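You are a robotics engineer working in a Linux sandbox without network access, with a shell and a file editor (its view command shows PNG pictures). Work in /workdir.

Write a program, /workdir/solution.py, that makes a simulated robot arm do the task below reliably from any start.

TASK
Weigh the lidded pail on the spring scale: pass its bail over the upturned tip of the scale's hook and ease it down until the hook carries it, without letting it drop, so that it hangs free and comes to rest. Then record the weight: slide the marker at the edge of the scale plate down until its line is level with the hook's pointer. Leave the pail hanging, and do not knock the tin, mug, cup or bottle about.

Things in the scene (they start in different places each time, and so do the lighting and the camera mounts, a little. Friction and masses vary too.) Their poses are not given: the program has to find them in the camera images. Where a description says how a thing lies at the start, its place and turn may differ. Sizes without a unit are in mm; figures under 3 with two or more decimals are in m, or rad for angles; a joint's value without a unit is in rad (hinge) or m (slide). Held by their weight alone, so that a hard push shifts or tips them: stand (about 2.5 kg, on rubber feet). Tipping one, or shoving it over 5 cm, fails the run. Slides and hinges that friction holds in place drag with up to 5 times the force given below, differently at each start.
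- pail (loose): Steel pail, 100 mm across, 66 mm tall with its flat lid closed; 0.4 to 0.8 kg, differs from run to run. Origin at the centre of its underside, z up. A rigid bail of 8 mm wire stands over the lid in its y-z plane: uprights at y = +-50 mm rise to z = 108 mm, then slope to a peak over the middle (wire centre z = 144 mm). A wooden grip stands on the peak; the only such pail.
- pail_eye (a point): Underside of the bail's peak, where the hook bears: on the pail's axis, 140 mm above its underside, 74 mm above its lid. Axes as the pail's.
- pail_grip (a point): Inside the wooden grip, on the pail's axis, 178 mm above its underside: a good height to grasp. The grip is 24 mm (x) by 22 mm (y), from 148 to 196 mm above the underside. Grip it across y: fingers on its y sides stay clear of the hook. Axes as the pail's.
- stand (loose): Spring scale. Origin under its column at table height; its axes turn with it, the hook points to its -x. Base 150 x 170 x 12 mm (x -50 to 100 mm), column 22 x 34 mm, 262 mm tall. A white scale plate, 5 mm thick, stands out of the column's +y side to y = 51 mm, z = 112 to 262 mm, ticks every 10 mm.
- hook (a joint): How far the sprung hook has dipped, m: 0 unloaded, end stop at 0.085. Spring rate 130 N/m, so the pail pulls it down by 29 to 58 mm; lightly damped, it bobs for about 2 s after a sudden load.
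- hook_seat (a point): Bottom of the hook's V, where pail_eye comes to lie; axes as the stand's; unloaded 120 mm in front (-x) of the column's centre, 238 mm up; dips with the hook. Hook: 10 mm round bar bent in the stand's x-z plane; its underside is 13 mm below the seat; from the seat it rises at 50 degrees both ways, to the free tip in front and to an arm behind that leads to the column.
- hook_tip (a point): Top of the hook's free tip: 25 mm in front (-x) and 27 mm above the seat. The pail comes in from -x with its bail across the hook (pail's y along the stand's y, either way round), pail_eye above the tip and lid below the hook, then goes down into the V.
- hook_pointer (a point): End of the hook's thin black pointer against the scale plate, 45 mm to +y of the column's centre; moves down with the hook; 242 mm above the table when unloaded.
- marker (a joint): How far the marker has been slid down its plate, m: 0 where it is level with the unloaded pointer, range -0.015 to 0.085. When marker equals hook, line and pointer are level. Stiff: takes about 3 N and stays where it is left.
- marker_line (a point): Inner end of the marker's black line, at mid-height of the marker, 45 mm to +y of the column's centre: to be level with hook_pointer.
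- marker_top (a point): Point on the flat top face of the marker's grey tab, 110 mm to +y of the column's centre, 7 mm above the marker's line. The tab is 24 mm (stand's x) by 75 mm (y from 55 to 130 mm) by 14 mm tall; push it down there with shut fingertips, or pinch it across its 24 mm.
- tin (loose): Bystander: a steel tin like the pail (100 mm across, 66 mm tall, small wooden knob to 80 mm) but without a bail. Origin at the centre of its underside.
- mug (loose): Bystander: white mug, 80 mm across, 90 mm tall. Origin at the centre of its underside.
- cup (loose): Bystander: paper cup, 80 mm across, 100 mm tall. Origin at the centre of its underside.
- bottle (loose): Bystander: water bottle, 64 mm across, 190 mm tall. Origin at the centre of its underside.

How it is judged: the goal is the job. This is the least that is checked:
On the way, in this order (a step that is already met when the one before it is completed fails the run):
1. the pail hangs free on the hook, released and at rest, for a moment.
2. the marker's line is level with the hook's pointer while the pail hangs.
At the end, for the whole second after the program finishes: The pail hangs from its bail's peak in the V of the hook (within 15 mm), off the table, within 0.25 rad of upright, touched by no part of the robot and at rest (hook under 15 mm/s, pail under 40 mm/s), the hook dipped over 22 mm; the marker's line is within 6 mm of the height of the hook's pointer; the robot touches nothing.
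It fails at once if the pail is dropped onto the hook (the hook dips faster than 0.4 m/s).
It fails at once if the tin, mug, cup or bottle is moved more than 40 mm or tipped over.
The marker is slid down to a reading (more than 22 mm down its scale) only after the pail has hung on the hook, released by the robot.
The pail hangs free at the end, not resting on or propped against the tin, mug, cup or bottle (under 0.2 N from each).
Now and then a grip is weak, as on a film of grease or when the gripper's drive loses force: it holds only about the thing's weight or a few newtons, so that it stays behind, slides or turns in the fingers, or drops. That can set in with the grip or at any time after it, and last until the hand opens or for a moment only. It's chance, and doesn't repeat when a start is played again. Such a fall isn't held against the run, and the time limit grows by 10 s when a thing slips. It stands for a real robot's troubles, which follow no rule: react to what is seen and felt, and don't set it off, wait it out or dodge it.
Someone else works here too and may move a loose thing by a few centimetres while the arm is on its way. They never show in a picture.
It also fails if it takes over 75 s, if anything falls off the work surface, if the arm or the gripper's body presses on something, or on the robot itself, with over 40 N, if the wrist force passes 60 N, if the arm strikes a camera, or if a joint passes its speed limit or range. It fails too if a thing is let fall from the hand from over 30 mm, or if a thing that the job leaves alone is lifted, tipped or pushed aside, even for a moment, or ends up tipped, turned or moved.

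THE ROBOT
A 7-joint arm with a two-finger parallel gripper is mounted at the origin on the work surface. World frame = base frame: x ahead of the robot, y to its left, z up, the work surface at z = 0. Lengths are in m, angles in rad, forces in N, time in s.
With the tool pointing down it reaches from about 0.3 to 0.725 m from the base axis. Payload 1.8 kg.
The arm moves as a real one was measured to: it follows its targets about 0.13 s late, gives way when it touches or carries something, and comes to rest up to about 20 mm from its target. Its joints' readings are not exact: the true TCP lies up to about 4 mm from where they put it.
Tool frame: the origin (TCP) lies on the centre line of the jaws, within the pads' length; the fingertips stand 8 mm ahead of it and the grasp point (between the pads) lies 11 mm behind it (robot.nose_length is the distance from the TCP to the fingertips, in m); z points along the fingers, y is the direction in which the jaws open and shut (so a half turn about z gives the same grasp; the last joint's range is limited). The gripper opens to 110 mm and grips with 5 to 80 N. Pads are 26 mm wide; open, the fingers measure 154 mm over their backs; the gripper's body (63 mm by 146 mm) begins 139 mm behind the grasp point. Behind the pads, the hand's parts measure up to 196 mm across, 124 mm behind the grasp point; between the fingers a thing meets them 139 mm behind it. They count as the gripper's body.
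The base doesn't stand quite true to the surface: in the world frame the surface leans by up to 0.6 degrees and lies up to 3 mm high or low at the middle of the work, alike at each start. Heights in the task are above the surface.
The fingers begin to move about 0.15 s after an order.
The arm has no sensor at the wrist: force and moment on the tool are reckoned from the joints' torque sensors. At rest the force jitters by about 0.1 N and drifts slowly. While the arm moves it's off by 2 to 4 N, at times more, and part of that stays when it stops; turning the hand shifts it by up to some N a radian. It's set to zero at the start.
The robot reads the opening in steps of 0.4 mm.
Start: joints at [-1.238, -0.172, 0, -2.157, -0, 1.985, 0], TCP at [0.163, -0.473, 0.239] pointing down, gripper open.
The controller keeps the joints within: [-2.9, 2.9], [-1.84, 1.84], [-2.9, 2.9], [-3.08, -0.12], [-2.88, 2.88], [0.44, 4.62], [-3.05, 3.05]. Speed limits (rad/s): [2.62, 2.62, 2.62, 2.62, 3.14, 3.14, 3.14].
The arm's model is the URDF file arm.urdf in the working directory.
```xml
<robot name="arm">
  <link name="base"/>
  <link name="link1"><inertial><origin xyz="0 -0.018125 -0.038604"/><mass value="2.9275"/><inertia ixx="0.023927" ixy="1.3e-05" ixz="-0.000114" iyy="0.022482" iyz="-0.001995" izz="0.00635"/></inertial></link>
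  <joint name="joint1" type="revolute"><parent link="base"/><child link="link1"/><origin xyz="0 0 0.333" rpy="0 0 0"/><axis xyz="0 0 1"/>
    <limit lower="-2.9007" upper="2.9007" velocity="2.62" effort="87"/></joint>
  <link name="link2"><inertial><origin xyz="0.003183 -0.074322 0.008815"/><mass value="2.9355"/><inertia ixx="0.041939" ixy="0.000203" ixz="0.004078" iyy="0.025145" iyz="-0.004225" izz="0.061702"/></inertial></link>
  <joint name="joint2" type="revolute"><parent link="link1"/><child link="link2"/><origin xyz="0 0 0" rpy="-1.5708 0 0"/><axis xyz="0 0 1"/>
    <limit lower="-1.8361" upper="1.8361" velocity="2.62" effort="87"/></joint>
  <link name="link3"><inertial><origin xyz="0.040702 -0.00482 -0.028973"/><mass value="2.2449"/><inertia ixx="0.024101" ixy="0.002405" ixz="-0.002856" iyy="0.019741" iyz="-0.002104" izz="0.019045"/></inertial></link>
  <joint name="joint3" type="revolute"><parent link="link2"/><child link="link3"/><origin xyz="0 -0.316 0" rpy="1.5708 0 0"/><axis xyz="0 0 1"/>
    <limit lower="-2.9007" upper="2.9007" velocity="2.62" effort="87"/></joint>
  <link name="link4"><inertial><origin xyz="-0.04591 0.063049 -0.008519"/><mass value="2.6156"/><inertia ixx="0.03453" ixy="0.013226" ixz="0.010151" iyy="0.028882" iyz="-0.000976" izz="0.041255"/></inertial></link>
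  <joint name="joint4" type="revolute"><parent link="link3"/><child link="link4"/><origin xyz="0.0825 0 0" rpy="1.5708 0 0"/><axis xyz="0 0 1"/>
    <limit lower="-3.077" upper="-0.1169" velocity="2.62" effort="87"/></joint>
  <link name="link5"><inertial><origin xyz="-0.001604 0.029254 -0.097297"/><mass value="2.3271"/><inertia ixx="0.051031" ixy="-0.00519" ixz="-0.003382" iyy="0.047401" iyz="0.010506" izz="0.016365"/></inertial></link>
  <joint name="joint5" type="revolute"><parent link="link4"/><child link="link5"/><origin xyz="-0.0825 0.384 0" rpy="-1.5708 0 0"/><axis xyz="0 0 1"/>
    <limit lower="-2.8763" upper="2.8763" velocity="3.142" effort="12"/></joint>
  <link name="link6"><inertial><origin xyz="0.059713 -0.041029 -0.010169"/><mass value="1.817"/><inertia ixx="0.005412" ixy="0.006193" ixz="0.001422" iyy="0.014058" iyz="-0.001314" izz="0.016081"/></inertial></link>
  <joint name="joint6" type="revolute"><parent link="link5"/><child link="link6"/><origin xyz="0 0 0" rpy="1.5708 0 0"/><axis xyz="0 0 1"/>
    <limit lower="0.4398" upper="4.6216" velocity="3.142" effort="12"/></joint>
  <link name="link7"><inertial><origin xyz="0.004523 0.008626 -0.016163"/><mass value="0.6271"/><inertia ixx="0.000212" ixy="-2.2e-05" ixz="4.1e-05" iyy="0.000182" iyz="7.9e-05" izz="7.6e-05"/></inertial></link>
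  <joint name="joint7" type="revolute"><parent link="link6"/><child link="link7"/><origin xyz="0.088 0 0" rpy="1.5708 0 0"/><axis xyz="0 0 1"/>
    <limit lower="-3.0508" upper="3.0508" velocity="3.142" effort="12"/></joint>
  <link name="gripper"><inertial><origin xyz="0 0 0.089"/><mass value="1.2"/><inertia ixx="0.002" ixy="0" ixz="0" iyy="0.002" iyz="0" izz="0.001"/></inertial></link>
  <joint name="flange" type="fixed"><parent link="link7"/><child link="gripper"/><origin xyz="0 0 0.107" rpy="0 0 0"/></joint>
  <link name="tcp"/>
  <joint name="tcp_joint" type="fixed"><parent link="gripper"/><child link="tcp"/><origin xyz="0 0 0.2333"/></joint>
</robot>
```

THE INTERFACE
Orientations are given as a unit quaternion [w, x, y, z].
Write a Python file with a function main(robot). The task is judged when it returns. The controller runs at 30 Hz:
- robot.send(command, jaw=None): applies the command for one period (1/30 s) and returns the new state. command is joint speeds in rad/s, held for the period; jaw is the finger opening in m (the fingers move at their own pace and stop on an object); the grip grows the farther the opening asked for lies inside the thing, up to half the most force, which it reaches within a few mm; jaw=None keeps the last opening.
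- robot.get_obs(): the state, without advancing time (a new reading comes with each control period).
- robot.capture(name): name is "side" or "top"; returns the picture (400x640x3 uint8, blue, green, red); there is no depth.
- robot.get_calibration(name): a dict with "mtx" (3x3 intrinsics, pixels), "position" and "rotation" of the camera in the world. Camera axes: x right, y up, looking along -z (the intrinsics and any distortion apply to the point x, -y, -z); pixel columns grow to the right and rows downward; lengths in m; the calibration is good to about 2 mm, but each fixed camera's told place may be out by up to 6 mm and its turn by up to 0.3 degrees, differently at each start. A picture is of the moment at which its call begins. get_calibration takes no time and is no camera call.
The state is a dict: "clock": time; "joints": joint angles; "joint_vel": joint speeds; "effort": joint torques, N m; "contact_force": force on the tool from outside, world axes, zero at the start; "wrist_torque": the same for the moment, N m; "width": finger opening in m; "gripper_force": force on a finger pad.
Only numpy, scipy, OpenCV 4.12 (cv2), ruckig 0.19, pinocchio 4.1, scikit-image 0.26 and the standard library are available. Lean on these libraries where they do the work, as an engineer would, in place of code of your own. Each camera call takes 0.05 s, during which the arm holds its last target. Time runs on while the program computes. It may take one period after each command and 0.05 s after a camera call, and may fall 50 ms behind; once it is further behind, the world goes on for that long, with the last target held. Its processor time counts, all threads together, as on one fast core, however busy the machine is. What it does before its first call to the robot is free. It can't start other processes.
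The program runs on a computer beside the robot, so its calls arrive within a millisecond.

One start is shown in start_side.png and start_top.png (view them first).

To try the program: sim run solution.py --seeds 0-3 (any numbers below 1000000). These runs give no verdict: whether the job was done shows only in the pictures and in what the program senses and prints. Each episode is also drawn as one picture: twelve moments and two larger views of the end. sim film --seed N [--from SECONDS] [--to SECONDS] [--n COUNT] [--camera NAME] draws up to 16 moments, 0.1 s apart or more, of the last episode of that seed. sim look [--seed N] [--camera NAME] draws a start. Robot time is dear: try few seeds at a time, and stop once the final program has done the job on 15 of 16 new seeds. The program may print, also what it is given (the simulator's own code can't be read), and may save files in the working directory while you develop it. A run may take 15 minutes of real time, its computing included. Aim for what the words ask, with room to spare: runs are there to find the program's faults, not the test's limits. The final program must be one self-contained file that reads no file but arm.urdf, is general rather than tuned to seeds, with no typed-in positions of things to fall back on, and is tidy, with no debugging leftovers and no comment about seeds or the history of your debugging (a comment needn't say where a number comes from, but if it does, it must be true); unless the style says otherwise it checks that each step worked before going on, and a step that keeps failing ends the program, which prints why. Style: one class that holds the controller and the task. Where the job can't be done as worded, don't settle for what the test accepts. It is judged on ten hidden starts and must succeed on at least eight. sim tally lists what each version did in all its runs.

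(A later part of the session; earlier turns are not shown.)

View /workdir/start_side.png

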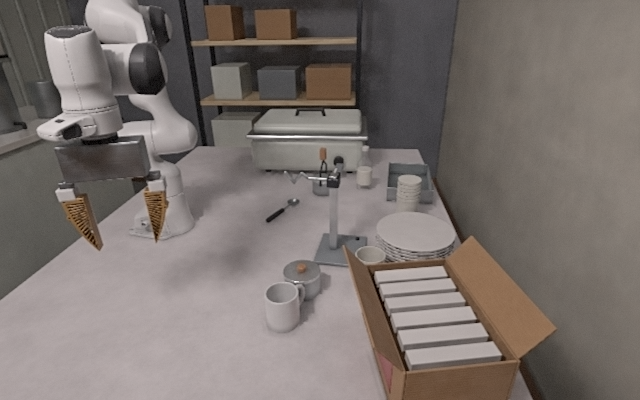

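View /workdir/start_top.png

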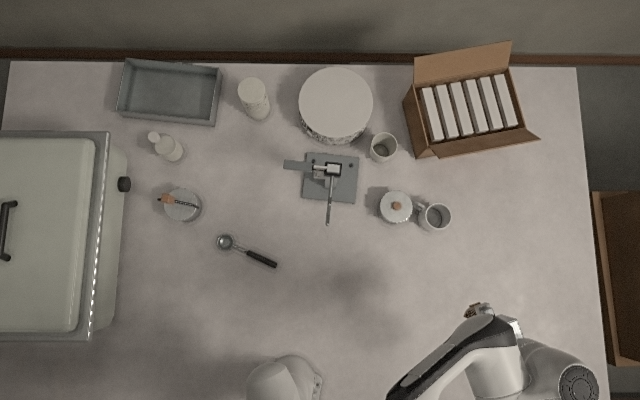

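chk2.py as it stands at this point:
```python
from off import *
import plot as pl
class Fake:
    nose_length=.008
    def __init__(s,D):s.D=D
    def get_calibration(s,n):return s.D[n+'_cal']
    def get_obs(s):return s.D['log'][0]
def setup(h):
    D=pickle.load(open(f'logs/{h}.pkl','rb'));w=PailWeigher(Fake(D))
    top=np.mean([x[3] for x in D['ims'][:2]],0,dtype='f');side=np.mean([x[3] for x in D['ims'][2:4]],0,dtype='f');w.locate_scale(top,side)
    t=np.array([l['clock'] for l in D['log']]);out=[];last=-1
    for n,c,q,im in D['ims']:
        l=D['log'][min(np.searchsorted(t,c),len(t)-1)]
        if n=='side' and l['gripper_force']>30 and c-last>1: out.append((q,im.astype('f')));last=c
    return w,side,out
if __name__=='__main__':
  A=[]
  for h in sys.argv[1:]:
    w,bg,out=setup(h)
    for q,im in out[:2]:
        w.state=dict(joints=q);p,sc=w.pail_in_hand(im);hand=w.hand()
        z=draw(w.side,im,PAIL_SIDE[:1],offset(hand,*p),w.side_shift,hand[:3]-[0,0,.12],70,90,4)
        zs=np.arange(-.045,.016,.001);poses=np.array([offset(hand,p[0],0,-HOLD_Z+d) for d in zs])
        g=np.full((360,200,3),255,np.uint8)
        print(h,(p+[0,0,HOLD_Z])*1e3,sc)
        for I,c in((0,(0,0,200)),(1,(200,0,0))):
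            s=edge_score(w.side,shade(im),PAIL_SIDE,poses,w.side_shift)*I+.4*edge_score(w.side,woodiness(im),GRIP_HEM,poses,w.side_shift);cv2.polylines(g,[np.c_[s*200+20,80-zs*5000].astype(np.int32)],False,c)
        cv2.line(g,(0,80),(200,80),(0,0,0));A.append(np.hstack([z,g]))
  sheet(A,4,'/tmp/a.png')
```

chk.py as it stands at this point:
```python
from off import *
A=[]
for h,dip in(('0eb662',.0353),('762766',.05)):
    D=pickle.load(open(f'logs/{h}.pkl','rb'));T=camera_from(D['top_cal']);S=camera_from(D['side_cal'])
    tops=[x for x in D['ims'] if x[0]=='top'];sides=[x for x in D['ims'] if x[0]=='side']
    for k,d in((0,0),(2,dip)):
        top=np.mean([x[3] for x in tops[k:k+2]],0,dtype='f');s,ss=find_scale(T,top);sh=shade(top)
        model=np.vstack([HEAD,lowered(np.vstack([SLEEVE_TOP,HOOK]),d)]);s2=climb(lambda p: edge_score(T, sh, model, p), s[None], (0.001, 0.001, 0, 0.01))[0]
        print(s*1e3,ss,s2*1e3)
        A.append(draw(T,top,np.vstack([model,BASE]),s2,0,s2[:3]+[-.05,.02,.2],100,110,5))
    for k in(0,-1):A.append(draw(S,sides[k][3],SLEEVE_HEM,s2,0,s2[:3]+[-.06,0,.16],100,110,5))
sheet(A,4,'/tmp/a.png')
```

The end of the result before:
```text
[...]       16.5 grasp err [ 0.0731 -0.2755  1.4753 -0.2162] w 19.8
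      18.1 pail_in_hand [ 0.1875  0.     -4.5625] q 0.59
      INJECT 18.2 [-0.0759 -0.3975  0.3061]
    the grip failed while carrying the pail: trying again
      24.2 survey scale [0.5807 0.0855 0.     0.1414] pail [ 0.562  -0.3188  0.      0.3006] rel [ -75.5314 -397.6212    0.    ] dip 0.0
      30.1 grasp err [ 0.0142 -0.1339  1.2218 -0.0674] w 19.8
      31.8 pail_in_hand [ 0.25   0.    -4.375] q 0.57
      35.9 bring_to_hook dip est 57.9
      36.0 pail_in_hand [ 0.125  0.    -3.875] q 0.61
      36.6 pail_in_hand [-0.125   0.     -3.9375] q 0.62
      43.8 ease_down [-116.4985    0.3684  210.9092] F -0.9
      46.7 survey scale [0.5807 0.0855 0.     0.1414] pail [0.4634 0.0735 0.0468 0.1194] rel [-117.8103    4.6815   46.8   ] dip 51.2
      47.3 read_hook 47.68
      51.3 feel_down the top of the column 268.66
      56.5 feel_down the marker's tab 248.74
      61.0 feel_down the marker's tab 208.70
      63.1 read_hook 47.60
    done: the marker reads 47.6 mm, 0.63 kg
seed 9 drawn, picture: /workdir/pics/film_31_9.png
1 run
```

```bash
cd /workdir; cat > chk3.py <<'E'
from chk2 import *
A=[]
w,bg,out=setup('7fe6f3');D=w.robot.D
S=[(c,im.astype('f')) for n,c,q,im in D['ims'] if n=='side']
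ref=np.mean([im for c,im in S if 9<c<10],0)
for model in (STAND_SIDE,np.vstack([STAND_SIDE,SLIDER_SIDE])):
  shift=find_shift(w.side,ref,model,w.scale,4,w.side_shift);seen=np.c_[model[:,:7],edge_contrast(w.side,shade(ref),model,w.scale,shift)[0]]
  for c,im in S:
    if 9<c<22:
        s=find_shift(w.side,im,seen,w.scale,20,shift);print('%.1f'%c,s-shift,edge_score(w.side,shade(im),seen,w.scale,[shift,s]))
for c,im in [(0,ref)]+[x for x in S if 17.2<x[0]<17.4]:A.append(draw(w.side,im,STAND_SIDE,w.scale,shift,w.scale[:3]+[-.03,0,.13],100,110,4))
w,bg,out=setup('4b44ea');D=w.robot.D
for n,c,q,im in D['ims']:
    if n=='side' and c>46:
        d=w.dip_in(im.astype('f'));print('%.2f %.1f'%(c,d*1e3))
        if c<47.1:A.append(draw(w.side,im,SLEEVE_HEM,w.scale-[0,0,d+w.dip_zero,0],w.side_shift,w.scale[:3]+[-.06,0,.16],100,110,4))
sheet(A,4,'/tmp/a.png')
E
python3 chk3.py; python3 plot.py 4b44ea 35 48
```

View /tmp/a.png

View /tmp/p.png

```text
9.3 [-0.031  0.062] [0.219 0.219]
9.4 [-0.031  0.031] [0.22 0.22]
12.8 [-0.062  0.031] [0.198 0.198]
12.8 [-0.031  0.062] [0.198 0.199]
14.5 [-0.031  0.094] [0.179 0.179]
14.6 [-0.031  0.031] [0.176 0.176]
17.1 [-1.125  0.281] [0.082 0.122]
17.2 [-1.25   0.281] [0.079 0.118]
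19.0 [0.094 0.031] [0.182 0.182]
19.1 [0.094 0.031] [0.182 0.182]
21.3 [0.094 0.031] [0.179 0.179]
21.4 [0.094 0.   ] [0.179 0.179]
21.4 [0.062 0.   ] [0.179 0.179]
9.3 [-0.031 -0.031] [0.281 0.281]
9.4 [-0.031 -0.031] [0.282 0.282]
12.8 [-0.344  0.125] [0.128 0.13 ]
12.8 [-0.25   0.281] [0.126 0.129]
14.5 [0.    1.281] [0.114 0.136]
14.6 [0.031 1.25 ] [0.127 0.14 ]
17.1 [-0.781 -0.281] [0.171 0.184]
17.2 [-0.969 -0.219] [0.17  0.182]
19.0 [-0.062  0.   ] [0.264 0.264]
19.1 [-0.062  0.   ] [0.263 0.263]
21.3 [-0.062 -0.031] [0.261 0.261]
21.4 [-0.062 -0.031] [0.262 0.262]
21.4 [-0.062 -0.031] [0.262 0.262]
46.58 51.2
46.63 47.7
46.75 47.6
46.87 47.7
46.98 47.7
47.10 47.7
47.22 47.7
62.33 51.2
62.45 51.2
62.57 47.6
62.68 47.6
62.80 47.6
62.92 47.6
63.03 47.6
```

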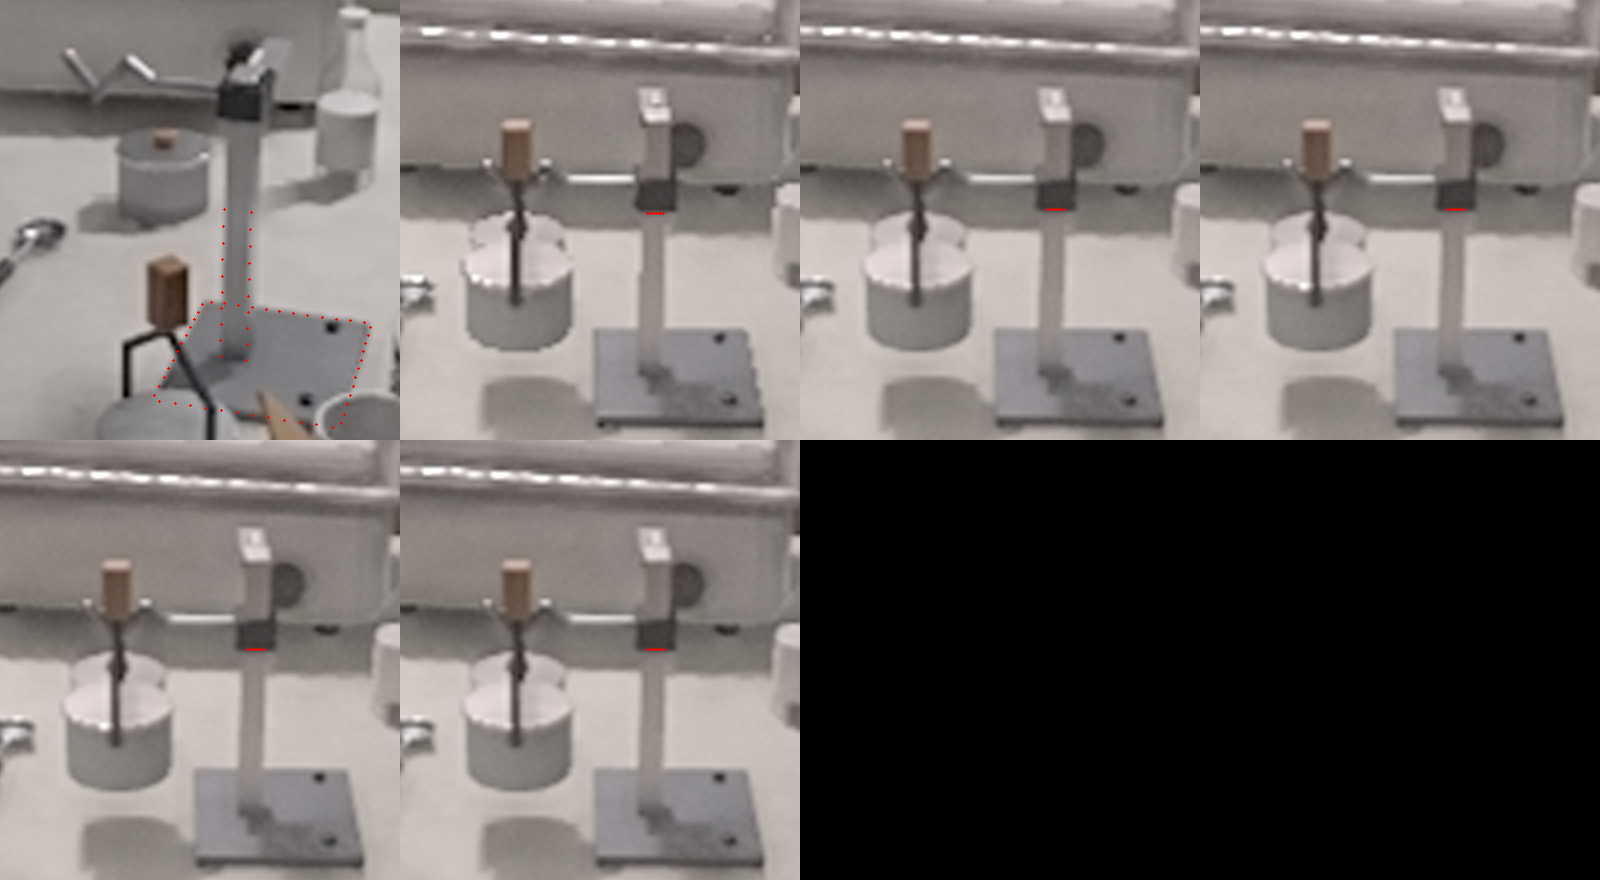

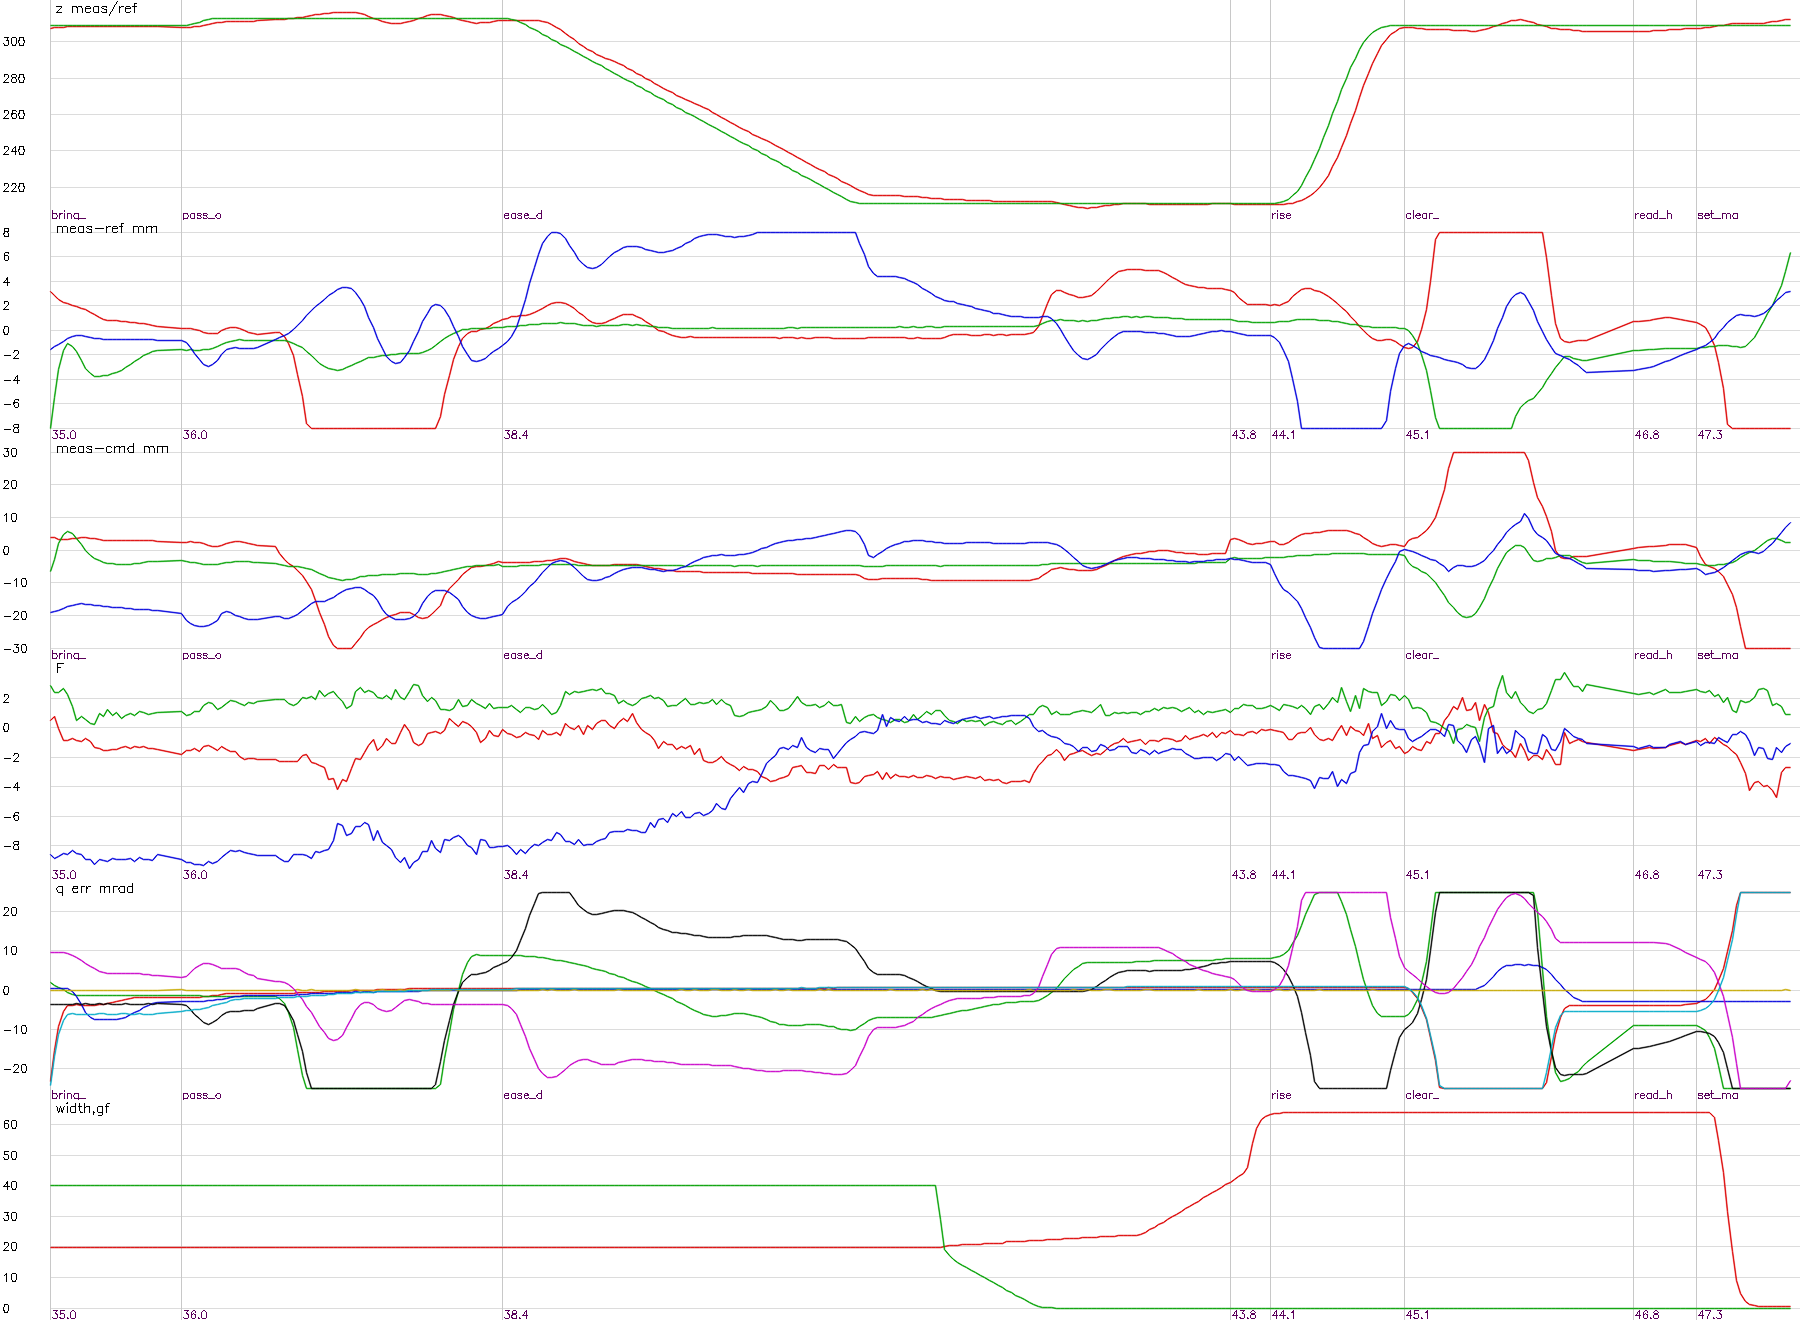

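```bash
cd /workdir; cat > chk4.py <<'E'
from chk2 import *
w,bg,out=setup('4b44ea');D=w.robot.D;A=[]
t=np.array([l['clock'] for l in D['log']])
for n,c,q,im in D['ims']:
    if n=='side' and (c>46 or c<1):
        d=w.dip_in(im.astype('f'));u,v=(project(w.side,place((0,-.023,.229-(.048 if c>1 else 0)-w.dip_zero),w.scale))[0][0,0]+w.side_shift).round().astype(int)
        g=cv2.cvtColor(im,6);l=D['log'][max(np.searchsorted(t,c+1e-6)-1,0)]
        print('%.2f %.1f'%(c,d*1e3),g[v-4:v+5,u-1:u+2].mean(1).round(),np.abs(l['joint_vel']).max().round(3))
        if 46<c<46.7 or 62.4<c<62.6:A.append(cv2.resize(im[v-35:v+65,u-50:u+30],None,fx=6,fy=6,interpolation=0))
w,bg,out=setup('7fe6f3');D=w.robot.D
u,v=project(w.side,place((0,-.023,.18),w.scale))[0][0,0].round().astype(int)
for n,c,q,im in D['ims']:
    if n=='side' and(14.4<c<14.55 or 17<c<17.3 or 18.9<c<19.05):A.append(cv2.resize(im[v-35:v+65,u-50:u+30],None,fx=6,fy=6,interpolation=0))
sheet(A,4,'/tmp/a.png')
E
python3 chk4.py
```

View /tmp/a.png

```text
0.10 0.0 [ 59.  59.  59.  58.  86. 110. 115. 117. 121.] 0.002
0.15 0.0 [ 57.  60.  60.  57.  89. 108. 117. 117. 119.] 0.002
46.58 51.2 [ 64.  65.  65.  62.  63. 101. 125. 132. 133.] 0.037
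46.63 47.7 [ 65.  64.  64.  62.  71. 109. 123. 132. 132.] 0.037
46.75 47.6 [ 62.  65.  63.  59.  74. 109. 124. 129. 133.] 0.037
46.87 47.7 [ 64.  63.  63.  60.  71. 107. 125. 130. 134.] 0.002
46.98 47.7 [ 63.  65.  63.  63.  73. 108. 124. 131. 132.] 0.007
47.10 47.7 [ 64.  65.  66.  61.  71. 107. 122. 130. 134.] 0.011
47.22 47.7 [ 62.  64.  63.  62.  72. 107. 124. 130. 133.] 0.016
62.33 51.2 [ 61.  64.  65.  60.  61. 100. 122. 129. 130.] 0.042
62.45 51.2 [ 62.  64.  61.  62.  60.  98. 122. 127. 129.] 0.046
62.57 47.6 [ 60.  64.  61.  61.  70. 108. 122. 128. 129.] 0.024
62.68 47.6 [ 63.  65.  62.  60.  71. 109. 122. 128. 129.] 0.017
62.80 47.6 [ 61.  63.  62.  63.  72. 108. 121. 126. 130.] 0.002
62.92 47.6 [ 62.  62.  61.  58.  69. 109. 122. 128. 131.] 0.002
63.03 47.6 [ 62.  65.  62.  60.  73. 108. 123. 128. 130.] 0.005
```

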